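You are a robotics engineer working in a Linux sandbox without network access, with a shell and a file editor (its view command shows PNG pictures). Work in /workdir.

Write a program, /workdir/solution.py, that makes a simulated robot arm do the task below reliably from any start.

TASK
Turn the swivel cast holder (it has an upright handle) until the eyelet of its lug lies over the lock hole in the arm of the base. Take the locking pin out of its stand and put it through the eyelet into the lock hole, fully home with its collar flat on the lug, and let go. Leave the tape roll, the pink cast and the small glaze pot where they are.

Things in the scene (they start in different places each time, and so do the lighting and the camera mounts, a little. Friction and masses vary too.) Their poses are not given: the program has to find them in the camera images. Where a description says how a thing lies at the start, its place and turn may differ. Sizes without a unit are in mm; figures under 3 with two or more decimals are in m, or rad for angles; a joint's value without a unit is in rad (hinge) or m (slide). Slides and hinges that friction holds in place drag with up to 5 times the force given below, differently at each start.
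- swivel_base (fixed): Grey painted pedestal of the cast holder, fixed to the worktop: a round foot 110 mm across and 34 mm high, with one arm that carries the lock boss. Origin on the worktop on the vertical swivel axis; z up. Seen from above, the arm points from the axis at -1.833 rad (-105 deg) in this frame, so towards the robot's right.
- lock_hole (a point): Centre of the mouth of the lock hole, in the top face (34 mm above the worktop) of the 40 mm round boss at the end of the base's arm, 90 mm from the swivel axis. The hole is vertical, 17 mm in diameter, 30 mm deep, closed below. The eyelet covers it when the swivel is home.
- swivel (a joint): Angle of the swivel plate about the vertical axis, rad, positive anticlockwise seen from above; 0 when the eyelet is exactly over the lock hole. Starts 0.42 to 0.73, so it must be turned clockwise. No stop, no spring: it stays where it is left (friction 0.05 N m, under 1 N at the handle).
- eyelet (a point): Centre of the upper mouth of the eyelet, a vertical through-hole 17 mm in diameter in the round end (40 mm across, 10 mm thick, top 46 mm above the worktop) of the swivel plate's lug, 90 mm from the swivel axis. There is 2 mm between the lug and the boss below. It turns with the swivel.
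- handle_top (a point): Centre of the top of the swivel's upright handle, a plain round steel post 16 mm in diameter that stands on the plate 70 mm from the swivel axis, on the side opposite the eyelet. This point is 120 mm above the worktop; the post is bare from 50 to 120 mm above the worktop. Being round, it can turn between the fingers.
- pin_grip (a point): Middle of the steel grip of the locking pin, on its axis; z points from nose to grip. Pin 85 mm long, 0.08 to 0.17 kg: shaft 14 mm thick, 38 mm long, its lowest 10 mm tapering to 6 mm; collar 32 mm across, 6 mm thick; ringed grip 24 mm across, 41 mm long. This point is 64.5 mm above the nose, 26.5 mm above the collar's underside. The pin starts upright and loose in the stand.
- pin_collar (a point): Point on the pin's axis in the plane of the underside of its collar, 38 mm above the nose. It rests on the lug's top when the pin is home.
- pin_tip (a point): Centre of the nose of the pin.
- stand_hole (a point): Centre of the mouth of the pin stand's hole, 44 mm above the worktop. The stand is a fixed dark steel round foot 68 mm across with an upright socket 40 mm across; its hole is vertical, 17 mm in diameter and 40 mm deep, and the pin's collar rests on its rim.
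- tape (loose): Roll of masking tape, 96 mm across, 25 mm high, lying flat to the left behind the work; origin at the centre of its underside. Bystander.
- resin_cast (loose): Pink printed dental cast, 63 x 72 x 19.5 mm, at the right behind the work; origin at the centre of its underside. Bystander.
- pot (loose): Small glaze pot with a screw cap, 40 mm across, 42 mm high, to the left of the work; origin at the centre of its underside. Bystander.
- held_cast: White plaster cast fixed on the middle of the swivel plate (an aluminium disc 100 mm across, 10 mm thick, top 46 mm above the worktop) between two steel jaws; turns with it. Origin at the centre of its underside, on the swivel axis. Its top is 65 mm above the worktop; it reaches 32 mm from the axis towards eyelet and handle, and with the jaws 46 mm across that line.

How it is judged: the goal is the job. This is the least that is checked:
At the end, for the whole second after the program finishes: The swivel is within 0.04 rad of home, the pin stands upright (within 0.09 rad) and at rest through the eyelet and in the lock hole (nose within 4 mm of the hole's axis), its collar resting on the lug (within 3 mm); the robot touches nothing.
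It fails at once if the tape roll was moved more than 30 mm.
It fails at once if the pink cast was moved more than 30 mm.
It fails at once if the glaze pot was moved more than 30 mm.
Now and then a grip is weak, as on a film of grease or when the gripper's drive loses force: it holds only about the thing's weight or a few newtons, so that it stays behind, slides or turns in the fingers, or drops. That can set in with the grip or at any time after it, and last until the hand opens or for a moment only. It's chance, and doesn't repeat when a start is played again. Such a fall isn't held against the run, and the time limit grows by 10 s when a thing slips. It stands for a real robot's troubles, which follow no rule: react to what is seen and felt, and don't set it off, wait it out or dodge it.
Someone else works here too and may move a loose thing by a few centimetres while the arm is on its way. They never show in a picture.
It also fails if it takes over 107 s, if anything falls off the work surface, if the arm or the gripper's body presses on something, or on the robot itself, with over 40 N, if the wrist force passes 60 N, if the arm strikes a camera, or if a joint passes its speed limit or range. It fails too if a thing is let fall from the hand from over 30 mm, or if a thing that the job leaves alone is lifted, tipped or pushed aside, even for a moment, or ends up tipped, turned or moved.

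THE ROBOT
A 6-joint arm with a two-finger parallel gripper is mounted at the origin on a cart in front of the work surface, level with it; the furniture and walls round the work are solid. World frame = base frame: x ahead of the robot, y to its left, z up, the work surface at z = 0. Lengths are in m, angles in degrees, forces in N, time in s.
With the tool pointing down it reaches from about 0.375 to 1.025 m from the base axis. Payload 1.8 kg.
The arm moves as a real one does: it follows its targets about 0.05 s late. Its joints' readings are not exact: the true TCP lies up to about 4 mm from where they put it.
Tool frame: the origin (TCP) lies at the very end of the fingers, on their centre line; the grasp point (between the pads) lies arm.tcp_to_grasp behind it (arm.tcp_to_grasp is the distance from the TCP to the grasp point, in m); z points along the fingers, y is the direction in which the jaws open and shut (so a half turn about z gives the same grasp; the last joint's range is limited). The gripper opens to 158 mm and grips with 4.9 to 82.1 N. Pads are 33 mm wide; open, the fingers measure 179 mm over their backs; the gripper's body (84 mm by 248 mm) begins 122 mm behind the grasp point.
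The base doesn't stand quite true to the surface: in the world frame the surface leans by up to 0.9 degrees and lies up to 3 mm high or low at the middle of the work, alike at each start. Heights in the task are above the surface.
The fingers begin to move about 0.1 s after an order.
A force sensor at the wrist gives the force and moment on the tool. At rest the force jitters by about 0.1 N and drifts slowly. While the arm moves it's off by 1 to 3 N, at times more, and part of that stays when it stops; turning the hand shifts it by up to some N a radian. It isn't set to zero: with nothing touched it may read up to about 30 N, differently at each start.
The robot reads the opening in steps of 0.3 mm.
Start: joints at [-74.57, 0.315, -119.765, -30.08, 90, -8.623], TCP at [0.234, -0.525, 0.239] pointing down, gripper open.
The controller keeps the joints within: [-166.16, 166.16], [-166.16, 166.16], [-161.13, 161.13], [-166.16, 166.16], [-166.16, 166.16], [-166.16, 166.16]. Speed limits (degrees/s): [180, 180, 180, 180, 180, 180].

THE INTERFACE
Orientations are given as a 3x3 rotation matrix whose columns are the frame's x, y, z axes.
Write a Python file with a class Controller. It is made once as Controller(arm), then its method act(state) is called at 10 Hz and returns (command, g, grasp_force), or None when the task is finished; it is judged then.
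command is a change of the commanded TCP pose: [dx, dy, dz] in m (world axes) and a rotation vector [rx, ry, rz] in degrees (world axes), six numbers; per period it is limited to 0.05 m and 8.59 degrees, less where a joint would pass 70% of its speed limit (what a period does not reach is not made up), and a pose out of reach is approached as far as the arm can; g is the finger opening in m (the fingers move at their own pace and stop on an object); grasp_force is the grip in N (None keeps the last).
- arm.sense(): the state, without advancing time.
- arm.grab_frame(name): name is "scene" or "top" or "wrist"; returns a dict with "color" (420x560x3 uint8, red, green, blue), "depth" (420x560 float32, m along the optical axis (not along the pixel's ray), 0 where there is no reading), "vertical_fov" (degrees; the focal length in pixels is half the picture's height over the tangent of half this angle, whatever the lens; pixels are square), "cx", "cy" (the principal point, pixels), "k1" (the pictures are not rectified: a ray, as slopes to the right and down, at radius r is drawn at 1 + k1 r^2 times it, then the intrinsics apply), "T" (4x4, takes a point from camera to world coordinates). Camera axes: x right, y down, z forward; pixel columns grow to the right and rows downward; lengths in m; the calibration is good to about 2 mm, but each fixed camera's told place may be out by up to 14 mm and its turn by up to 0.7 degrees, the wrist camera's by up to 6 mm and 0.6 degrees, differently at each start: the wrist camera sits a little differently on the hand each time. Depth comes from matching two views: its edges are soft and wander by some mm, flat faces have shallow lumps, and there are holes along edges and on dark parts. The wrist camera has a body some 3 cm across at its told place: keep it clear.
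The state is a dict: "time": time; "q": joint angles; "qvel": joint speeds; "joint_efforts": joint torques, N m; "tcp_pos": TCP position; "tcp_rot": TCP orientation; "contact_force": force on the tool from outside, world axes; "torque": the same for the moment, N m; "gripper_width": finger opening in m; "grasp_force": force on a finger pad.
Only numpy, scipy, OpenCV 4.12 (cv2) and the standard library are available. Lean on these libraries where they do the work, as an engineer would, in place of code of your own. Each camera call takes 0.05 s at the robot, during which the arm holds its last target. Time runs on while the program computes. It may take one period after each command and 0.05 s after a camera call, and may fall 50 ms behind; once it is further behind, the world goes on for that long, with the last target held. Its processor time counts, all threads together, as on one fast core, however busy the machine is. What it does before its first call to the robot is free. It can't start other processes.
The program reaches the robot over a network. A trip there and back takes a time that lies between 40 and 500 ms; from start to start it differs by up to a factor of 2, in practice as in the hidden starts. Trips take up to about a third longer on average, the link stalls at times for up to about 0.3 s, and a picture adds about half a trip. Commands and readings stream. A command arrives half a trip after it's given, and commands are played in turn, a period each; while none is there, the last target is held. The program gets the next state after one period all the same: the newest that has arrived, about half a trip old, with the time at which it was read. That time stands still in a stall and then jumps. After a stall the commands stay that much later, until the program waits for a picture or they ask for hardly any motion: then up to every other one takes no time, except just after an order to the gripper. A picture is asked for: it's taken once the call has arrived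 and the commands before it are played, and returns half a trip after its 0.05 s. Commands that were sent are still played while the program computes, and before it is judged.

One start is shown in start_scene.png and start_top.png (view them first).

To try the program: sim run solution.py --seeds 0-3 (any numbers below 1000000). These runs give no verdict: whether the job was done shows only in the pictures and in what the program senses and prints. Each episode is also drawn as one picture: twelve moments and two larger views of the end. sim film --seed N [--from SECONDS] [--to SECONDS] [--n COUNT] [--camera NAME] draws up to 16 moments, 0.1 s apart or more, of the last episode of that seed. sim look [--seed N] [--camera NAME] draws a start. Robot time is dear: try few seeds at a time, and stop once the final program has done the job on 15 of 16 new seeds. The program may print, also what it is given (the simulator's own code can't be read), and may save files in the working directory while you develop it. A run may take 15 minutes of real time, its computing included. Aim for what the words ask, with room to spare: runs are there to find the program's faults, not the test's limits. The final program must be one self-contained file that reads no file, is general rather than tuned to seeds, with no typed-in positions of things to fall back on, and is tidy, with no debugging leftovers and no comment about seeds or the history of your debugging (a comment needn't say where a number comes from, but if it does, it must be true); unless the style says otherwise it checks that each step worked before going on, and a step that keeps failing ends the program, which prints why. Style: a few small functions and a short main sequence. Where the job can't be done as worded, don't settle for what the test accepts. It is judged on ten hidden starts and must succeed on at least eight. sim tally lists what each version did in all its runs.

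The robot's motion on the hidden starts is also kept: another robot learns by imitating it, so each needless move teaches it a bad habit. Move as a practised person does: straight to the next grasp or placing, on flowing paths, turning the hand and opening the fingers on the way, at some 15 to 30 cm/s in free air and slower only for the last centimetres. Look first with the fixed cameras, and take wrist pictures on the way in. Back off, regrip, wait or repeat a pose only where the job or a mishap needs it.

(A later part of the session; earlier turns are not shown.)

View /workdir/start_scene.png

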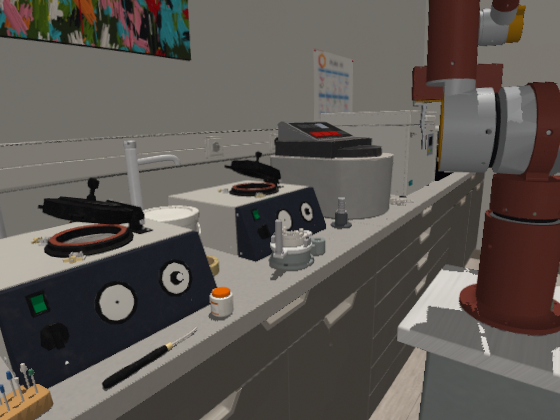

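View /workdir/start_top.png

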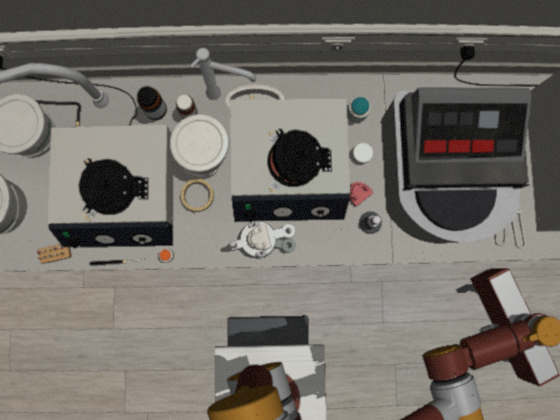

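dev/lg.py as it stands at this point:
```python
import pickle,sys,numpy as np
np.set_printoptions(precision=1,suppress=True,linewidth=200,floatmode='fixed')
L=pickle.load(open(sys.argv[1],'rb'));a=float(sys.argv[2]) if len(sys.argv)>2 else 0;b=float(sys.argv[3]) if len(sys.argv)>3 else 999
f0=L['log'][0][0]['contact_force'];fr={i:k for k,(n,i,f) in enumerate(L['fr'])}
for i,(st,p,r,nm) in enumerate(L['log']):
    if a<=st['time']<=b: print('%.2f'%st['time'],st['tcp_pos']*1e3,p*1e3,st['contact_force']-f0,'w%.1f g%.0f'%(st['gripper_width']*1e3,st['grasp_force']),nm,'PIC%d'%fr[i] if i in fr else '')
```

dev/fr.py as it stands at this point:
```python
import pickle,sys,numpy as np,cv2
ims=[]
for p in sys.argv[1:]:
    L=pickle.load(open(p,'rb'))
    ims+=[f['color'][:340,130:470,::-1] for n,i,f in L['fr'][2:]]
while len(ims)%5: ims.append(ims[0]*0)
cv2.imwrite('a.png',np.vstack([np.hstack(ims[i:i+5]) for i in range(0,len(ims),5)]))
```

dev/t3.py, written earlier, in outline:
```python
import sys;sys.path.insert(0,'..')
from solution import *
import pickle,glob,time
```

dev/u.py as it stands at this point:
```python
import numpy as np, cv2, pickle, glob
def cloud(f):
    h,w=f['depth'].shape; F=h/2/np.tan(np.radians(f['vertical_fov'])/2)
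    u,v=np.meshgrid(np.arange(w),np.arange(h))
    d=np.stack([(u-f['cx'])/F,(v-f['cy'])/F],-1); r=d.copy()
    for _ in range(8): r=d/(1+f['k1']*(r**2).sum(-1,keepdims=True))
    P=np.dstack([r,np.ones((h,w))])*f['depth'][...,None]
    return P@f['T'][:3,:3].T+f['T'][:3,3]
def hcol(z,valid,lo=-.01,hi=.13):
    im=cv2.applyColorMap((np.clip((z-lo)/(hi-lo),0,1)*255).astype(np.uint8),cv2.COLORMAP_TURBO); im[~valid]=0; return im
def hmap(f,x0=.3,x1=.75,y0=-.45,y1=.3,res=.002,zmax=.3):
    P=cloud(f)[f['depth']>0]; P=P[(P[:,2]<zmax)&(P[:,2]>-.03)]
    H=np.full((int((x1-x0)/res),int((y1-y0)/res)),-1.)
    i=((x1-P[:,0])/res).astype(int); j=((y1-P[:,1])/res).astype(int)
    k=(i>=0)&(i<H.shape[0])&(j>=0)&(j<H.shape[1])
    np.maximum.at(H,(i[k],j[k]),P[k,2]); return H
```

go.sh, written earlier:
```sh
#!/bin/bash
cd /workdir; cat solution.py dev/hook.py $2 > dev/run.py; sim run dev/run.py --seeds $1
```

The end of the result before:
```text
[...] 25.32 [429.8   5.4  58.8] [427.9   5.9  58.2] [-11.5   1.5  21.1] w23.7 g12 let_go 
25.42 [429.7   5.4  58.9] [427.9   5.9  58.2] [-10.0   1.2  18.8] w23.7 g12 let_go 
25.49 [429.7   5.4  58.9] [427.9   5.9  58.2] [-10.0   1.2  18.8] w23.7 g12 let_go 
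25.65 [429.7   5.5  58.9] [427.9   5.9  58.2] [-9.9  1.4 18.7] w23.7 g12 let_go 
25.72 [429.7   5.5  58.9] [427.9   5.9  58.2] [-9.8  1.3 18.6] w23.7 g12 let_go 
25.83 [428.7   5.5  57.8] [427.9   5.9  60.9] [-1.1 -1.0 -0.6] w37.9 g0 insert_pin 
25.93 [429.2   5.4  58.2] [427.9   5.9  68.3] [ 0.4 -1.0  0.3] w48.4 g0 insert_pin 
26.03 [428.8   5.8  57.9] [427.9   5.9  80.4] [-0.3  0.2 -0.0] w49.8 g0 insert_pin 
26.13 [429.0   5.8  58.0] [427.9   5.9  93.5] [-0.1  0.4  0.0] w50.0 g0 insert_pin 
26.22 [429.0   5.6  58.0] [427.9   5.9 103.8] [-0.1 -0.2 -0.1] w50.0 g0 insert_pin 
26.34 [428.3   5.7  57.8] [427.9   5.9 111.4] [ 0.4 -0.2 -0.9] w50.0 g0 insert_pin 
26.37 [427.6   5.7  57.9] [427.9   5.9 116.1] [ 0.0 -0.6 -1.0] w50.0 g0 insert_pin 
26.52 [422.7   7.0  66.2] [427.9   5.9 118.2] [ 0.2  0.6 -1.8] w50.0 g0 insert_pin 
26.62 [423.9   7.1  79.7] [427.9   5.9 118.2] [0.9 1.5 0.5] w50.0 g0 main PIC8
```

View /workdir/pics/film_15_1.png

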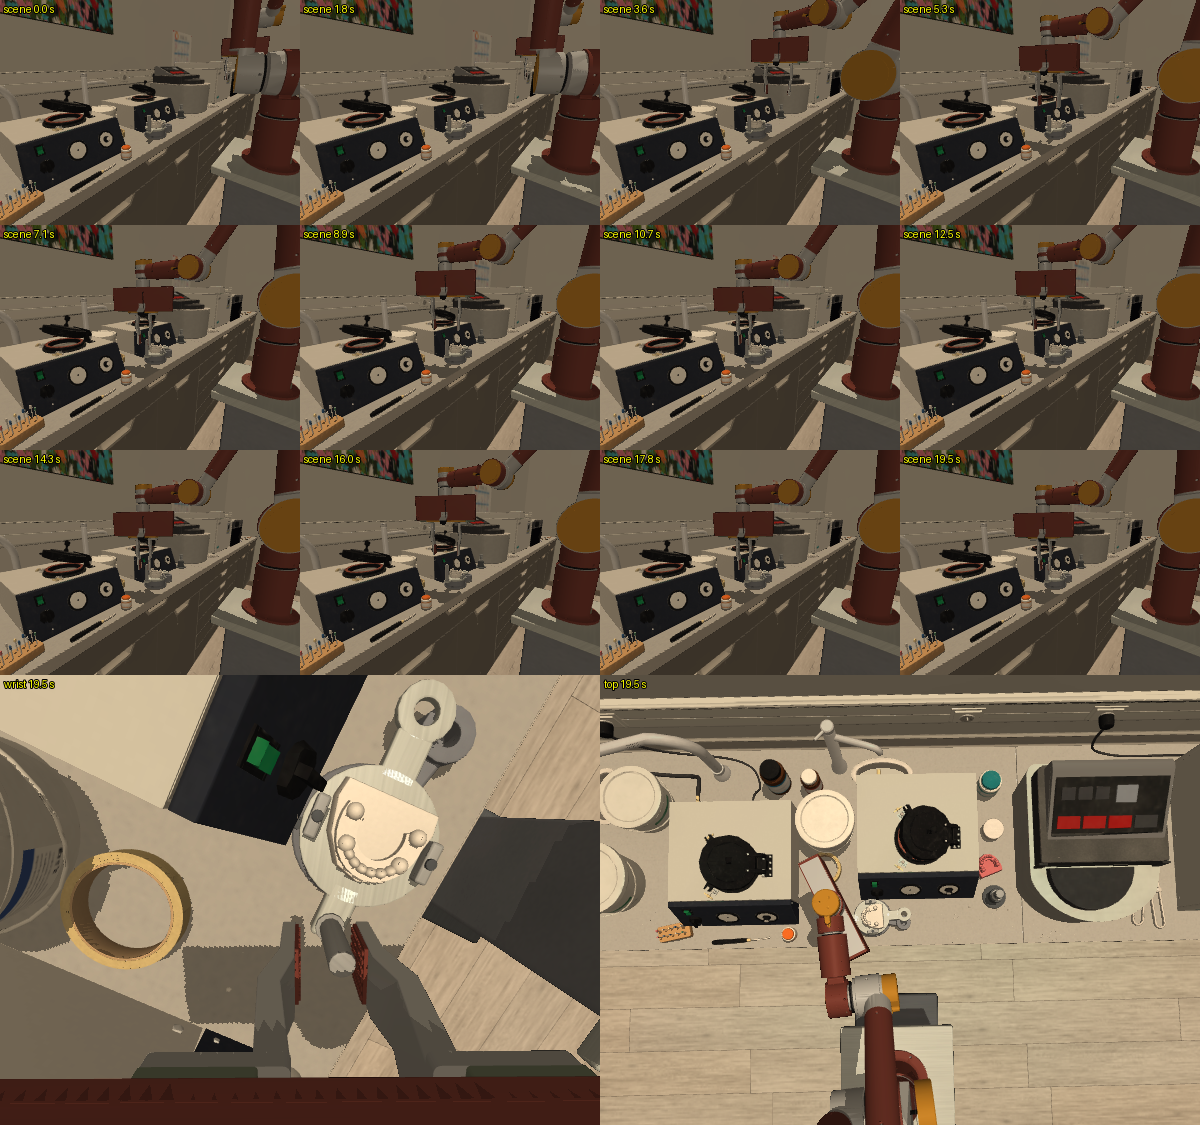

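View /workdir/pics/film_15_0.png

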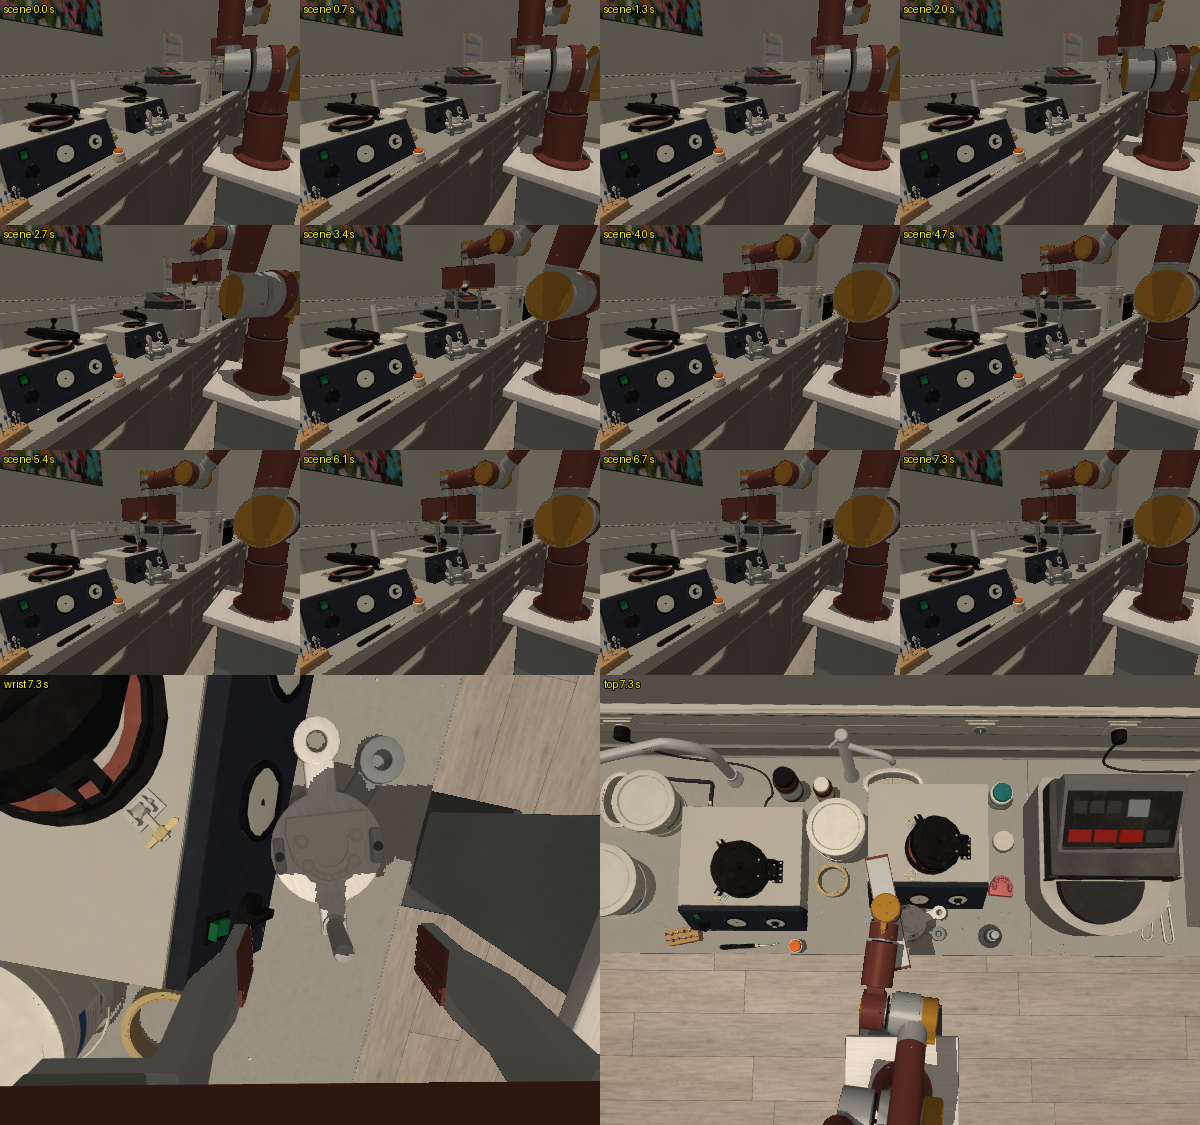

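```bash
cd /workdir; dev/go.sh 0-1 | tee /tmp/o; cd dev; A=$(grep -o 'logs/.*pkl' /tmp/o); python3 lg.py $(echo $A|cut -d' ' -f2) 4.5 12; python3 fr.py $A
```

View /workdir/dev/a.png

```text
seed 0: ran (7.27 s, 0.12 s of it while the program computed)
  peaks (forces smoothed over 0.04 s; joint_speed as a share of its limit): {'wrist_N': 5.44, 'joint_speed': 0.22}
  printed:
    3.9 s, turn_swivel: the handle and the eyelet do not fit together
    4.4 s, turn_swivel: the handle and the eyelet do not fit together
    4.9 s, turn_swivel: the handle and the eyelet do not fit together
    5.4 s, turn_swivel: the handle and the eyelet do not fit together
    Giving up: turn_swivel failed 4 times
    /workdir/dev/logs/16464_fb48.pkl
seed 1: ran (19.36 s, 0.2 s of it while the program computed)
  peaks (forces smoothed over 0.04 s; joint_speed as a share of its limit): {'wrist_N': 22.68, 'joint_speed': 0.26}
  printed:
    off -0.25154961280980936 [ 0.0087 -0.0023  0.0058]
    7.3 s, turn_swivel: the handle slipped from the fingers
    off -0.2534024139537836 [ 0.008  -0.0042  0.0053]
    10.9 s, turn_swivel: the handle slipped from the fingers
    off -0.2556794376862661 [ 0.0081 -0.0038  0.0054]
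    14.4 s, turn_swivel: the handle slipped from the fingers
    off -0.2558411860772676 [ 0.0082 -0.004   0.0054]
    17.9 s, turn_swivel: the handle slipped from the fingers
    Giving up: turn_swivel failed 4 times
    /workdir/dev/logs/16464_bcee.pkl
seed 0 drawn, picture: /workdir/pics/film_17_0.png
seed 1 drawn, picture: /workdir/pics/film_17_1.png
2 run
4.91 [440.9 133.5 164.5] [440.9 132.8 154.3] [-0.4 -0.0  0.1] w100.1 g0 take_handle 
5.03 [440.9 133.5 164.5] [441.2 132.3 141.9] [-0.3 -0.2  0.1] w100.1 g0 take_handle 
5.12 [441.9 133.7 164.5] [441.3 132.1 129.3] [-0.6 -0.2  0.6] w100.1 g0 take_handle 
5.22 [445.5 134.1 162.9] [441.3 132.0 119.4] [0.5 0.7 2.0] w85.8 g0 take_handle 
5.31 [444.9 133.5 155.8] [441.3 131.9 112.2] [-1.1 -1.5 -0.5] w62.7 g0 take_handle 
5.42 [445.0 133.3 141.9] [441.3 131.9 107.7] [ 0.0 -2.3 -0.8] w42.2 g0 take_handle 
5.49 [444.1 134.4 132.6] [441.3 131.9 105.9] [ 0.0  1.7 -0.2] w40.6 g0 take_handle 
5.62 [443.7 134.2 119.3] [441.3 131.9 105.9] [-0.3  1.9 -0.5] w40.1 g0 close_on 
5.72 [444.0 134.0 112.4] [441.3 131.9 105.9] [-0.2  0.7 -1.2] w40.1 g0 close_on 
5.81 [444.1 133.8 108.4] [441.3 131.9 105.9] [ 0.1  0.0 -0.5] w40.1 g0 close_on 
5.92 [443.3 133.9 106.3] [441.3 131.9 105.9] [-0.1  0.8 -0.4] w40.1 g0 close_on 
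6.03 [442.5 133.9 105.9] [441.3 131.9 105.9] [0.2 0.5 0.3] w31.7 g0 close_on 
6.12 [441.9 133.1 105.3] [444.2 133.7 105.3] [-0.4 -0.5  2.0] w15.6 g10 turn_swivel 
6.22 [441.9 133.1 105.3] [451.0 134.8 105.3] [-0.9  0.3  2.3] w15.9 g8 turn_swivel 
6.31 [441.9 133.1 105.3] [458.6 135.2 105.3] [-1.0  0.8  2.5] w15.9 g8 turn_swivel 
6.41 [441.9 133.1 105.3] [466.0 134.9 105.3] [-1.4  1.5  3.4] w15.9 g8 turn_swivel 
6.49 [442.5 133.3 105.3] [470.9 134.2 105.3] [-3.4  1.1  7.9] w15.9 g8 turn_swivel 
6.63 [450.2 134.2 104.9] [472.8 133.9 105.3] [-2.7  1.3  6.5] w15.9 g8 turn_swivel 
6.72 [453.2 133.5 102.3] [472.8 133.9 105.3] [-18.7  -3.1  13.4] w16.1 g8 turn_swivel 
6.77 [455.2 133.9 101.3] [467.1 135.8  99.5] [-17.6  -2.2  12.0] w19.9 g8 turn_swivel PIC3
7.33 [464.1 136.0  99.6] [467.2 135.5 101.7] [-18.8   2.2   9.5] w37.1 g8 take_handle 
7.45 [464.0 136.0  99.5] [467.2 134.3 109.3] [-18.8   2.2   9.6] w37.1 g8 take_handle 
7.53 [464.3 135.9  99.3] [467.4 132.0 122.5] [-17.6   2.1  10.4] w37.4 g8 take_handle 
7.64 [461.5 132.0  95.8] [467.7 128.7 138.2] [-18.9  -5.2  11.6] w29.1 g8 take_handle 
7.75 [465.9 132.7 100.3] [467.9 125.3 150.4] [ 1.5 -2.6  0.7] w45.5 g0 take_handle 
7.85 [464.1 132.8 108.8] [468.2 121.9 159.1] [-1.2  1.3 -2.3] w73.7 g0 take_handle 
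7.94 [466.3 132.1 121.9] [468.4 118.4 164.0] [1.6 2.3 2.4] w95.2 g0 take_handle 
8.05 [465.5 128.1 136.8] [468.6 116.0 165.0] [-1.5  1.4 -0.5] w99.5 g0 take_handle 
8.15 [468.3 124.8 149.8] [466.8 117.9 163.4] [ 0.8 -2.5  3.1] w100.1 g0 take_handle PIC4
8.66 [468.5 115.6 163.8] [462.5 122.7 158.0] [-0.1  0.1 -0.2] w100.1 g0 take_handle 
8.76 [468.8 115.6 164.1] [457.3 128.5 146.7] [0.3 0.0 0.1] w100.1 g0 take_handle 
8.84 [468.9 115.7 164.3] [454.0 132.0 133.0] [0.0 0.3 0.2] w100.1 g0 take_handle 
8.95 [468.8 115.6 164.2] [452.8 133.4 121.8] [ 0.4 -0.6 -0.0] w95.2 g0 take_handle 
9.06 [466.2 120.6 161.5] [452.3 133.9 113.6] [ 0.3 -0.4  1.2] w67.5 g0 take_handle 
9.16 [460.5 126.3 149.8] [452.2 134.0 108.4] [-0.9  0.0  0.5] w44.4 g0 take_handle 
9.20 [458.2 128.6 143.7] [452.2 134.0 106.4] [-0.4  1.4  0.8] w42.0 g0 take_handle 
9.36 [454.6 131.6 123.5] [452.2 134.0 106.4] [-0.1 -0.2 -0.3] w40.1 g0 close_on 
9.46 [454.5 132.1 115.3] [452.2 134.0 106.4] [-0.0  0.8 -0.7] w40.1 g0 close_on 
9.57 [454.3 132.6 109.5] [452.2 134.0 106.4] [ 0.4  0.9 -0.1] w40.1 g0 close_on 
9.65 [453.6 132.9 107.1] [452.2 134.0 106.4] [ 0.1 -0.1 -0.1] w40.1 g0 close_on 
9.75 [453.5 133.3 106.8] [452.2 134.0 106.4] [ 0.0 -0.0  0.4] w35.2 g0 close_on 
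9.84 [452.8 133.1 106.5] [455.9 133.3 106.5] [-5.8 -1.2  3.4] w15.6 g5 turn_swivel 
9.92 [452.8 133.1 106.4] [463.4 133.2 106.5] [-6.0 -2.1  8.4] w15.9 g8 turn_swivel 
10.03 [452.8 133.1 106.5] [468.9 132.6 106.5] [-5.0 -2.2  6.2] w15.9 g8 turn_swivel 
10.14 [452.8 133.1 106.5] [471.2 132.2 106.5] [-5.1 -2.4  6.2] w15.9 g8 turn_swivel 
10.22 [453.0 133.1 105.9] [471.2 132.2 106.5] [-10.1  -3.3  15.8] w15.9 g8 turn_swivel 
10.36 [456.7 133.9 102.3] [466.3 136.1 101.3] [-15.9  -2.9  13.5] w22.6 g8 turn_swivel PIC5
10.87 [463.2 136.3 101.3] [466.3 135.8 103.5] [-17.7  -0.4  10.9] w35.8 g8 take_handle 
10.97 [463.2 136.3 101.3] [466.4 134.6 110.9] [-17.3  -0.3  10.9] w36.0 g8 take_handle 
11.08 [463.5 136.4 101.1] [466.6 132.2 123.8] [-17.1  -1.1  13.2] w36.6 g8 take_handle 
11.15 [463.0 135.4  99.3] [466.9 128.9 139.0] [-14.2  -4.5  13.5] w34.7 g8 take_handle 
11.25 [463.5 136.8  99.6] [467.2 125.6 150.9] [ 1.4  1.3 -1.9] w38.2 g0 take_handle 
11.38 [462.4 137.0 108.8] [467.5 122.1 159.4] [ 0.2  2.7 -1.7] w71.6 g0 take_handle 
11.48 [463.4 134.6 124.5] [467.7 118.6 164.1] [ 0.2  1.6 -0.7] w96.0 g0 take_handle 
11.57 [464.9 131.7 139.1] [467.9 116.2 165.0] [-0.4  0.2  1.2] w99.5 g0 take_handle 
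11.67 [465.4 128.4 149.7] [466.2 118.1 163.4] [-0.9 -1.3  0.5] w99.8 g0 take_handle PIC6
```

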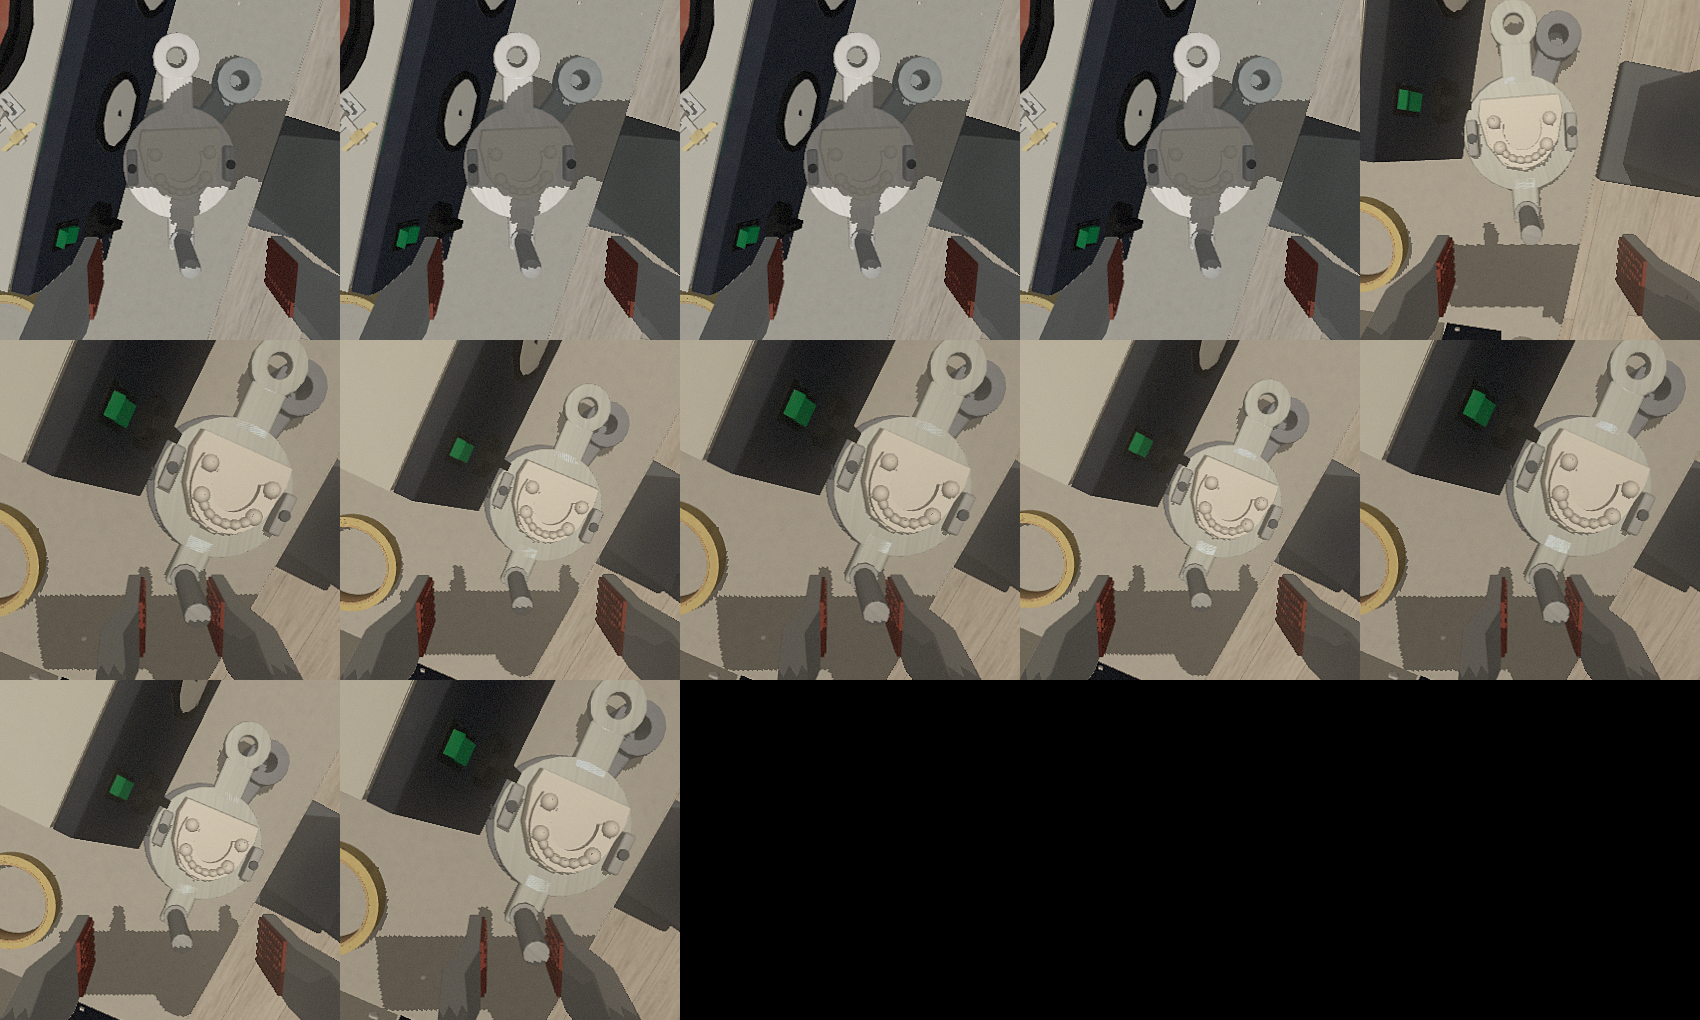

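```bash
cd /workdir/dev; cat > t4.py <<'E'
from t3 import *
from u import hcol
L=pickle.load(open('logs/16464_bcee.pkl','rb'));ims=[]
for k in (2,3):
    v=view(L,k);g=np.array([.475,.065,0])+grid(.075,.0003)[::-1,::-1]
    for z in(.06,):
        c=v.sample(v.color,g+z*UP);h=v.sample(v.xyz,g+z*UP)[...,2]
        ims.append(np.hstack([(255*(np.nan_to_num(c)/255)**.5).astype(np.uint8)[...,::-1],hcol(np.nan_to_num(h),np.isfinite(h),0.02,.1)]))
cv2.imwrite('a.png',np.vstack(ims))
s=survey(L['fr'][1][2]);locate_holder(view(L,2),s);print(s.axis*1e3,angle_to_home(s),np.degrees(bearing(s.hole-s.axis)))
L=pickle.load(open('logs/16464_fb48.pkl','rb'));s=survey(L['fr'][1][2]);v=view(L,2)
print(s.handle*1e3,s.eyelet*1e3)
h=find_face(v,v.on_worktop(s.handle,.12),HANDLE_FACE,.04,'');e=find_face(v,v.on_worktop(s.eyelet,.046),RING_FACE,.035,'');print(h*1e3,e*1e3,np.linalg.norm((h-e)[:2]))
g=h+grid(.025,.0001);c=v.sample(v.color,g).astype(np.uint8)[...,::-1].copy();z=v.sample(v.xyz,g)[...,2];z=hcol(np.nan_to_num(z),np.isfinite(z),0.08,.13)
for im in(c,z):cv2.circle(im,(250,250),80,(0,0,255))
cv2.imwrite('a.png',np.vstack(ims+[np.hstack([c,z])]))
E
python3 t4.py
```

View /workdir/dev/a.png

```text
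[459.   64.8  89.7] -0.4425643753227817 -100.62371457143395
[456.8  47.3   0. ] [ 500.9 -106.5    0. ]
[449.8  46.5 122.2] [497.9 -98.9  46.1] 0.15315189968382234
```

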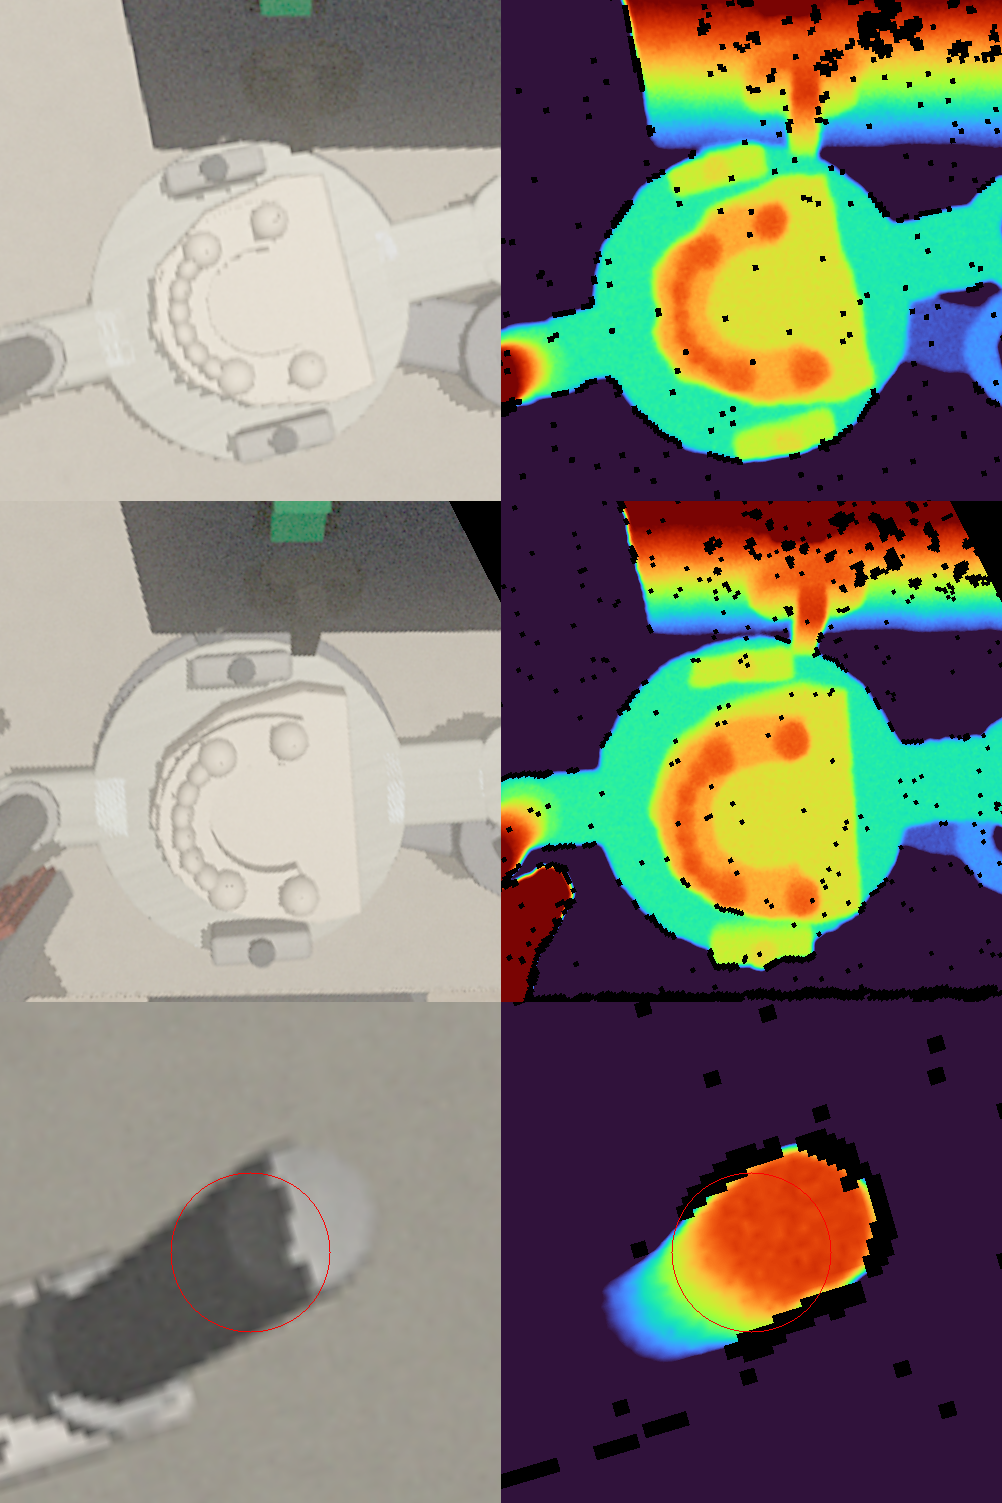

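```bash
cd /workdir; sim film --seed 1 --from 6.9 --to 7.0 --n 1 --camera scene; sim look --seed 1 --camera scene; cd dev; cat > t5.py <<'E'
from t3 import *
L=pickle.load(open('logs/16464_bcee.pkl','rb'));ims=[]
s=survey(L['fr'][1][2]);locate_holder(view(L,2),s)
im=np.full((700,1400,3),255,np.uint8)
for k,col in ((2,(0,0,255)),(3,(255,0,0)),(4,(0,150,0))):
    v=view(L,k);P=v.xyz.reshape(-1,3);P=P[np.isfinite(P).all(1)]
    r=np.linalg.norm((P-s.axis)[:,:2],axis=1)
    for q,rr in zip(P,r) if 0 else []:pass
    m=(abs(P[:,1]-.047)<.003)&(P[:,0]>.48)&(P[:,0]<.56)
    for q in P[m]: cv2.circle(im,(int((q[0]-.48)*7e3),int(800-q[2]*7e3)),1,col)
    m=(abs(P[:,0]-.503)<.003)&(abs(P[:,1]-.06)<.045)
    for q in P[m]: cv2.circle(im,(int(1050-(q[1]-.06)*7e3),int(800-q[2]*7e3)),1,col)
for z in range(20,120,10): cv2.line(im,(0,800-z*7),(1400,800-z*7),(200,200,200));cv2.putText(im,str(z),(640,800-z*7),0,.5,0)
cv2.imwrite('a.png',im)
E
python3 t5.py; ls -t ../pics|head -3
```

View /workdir/dev/a.png

```text
picture: /workdir/pics/part_0_1.png
picture: /workdir/pics/look_1.png
look_1.png
part_0_1.png
film_17_1.png
```

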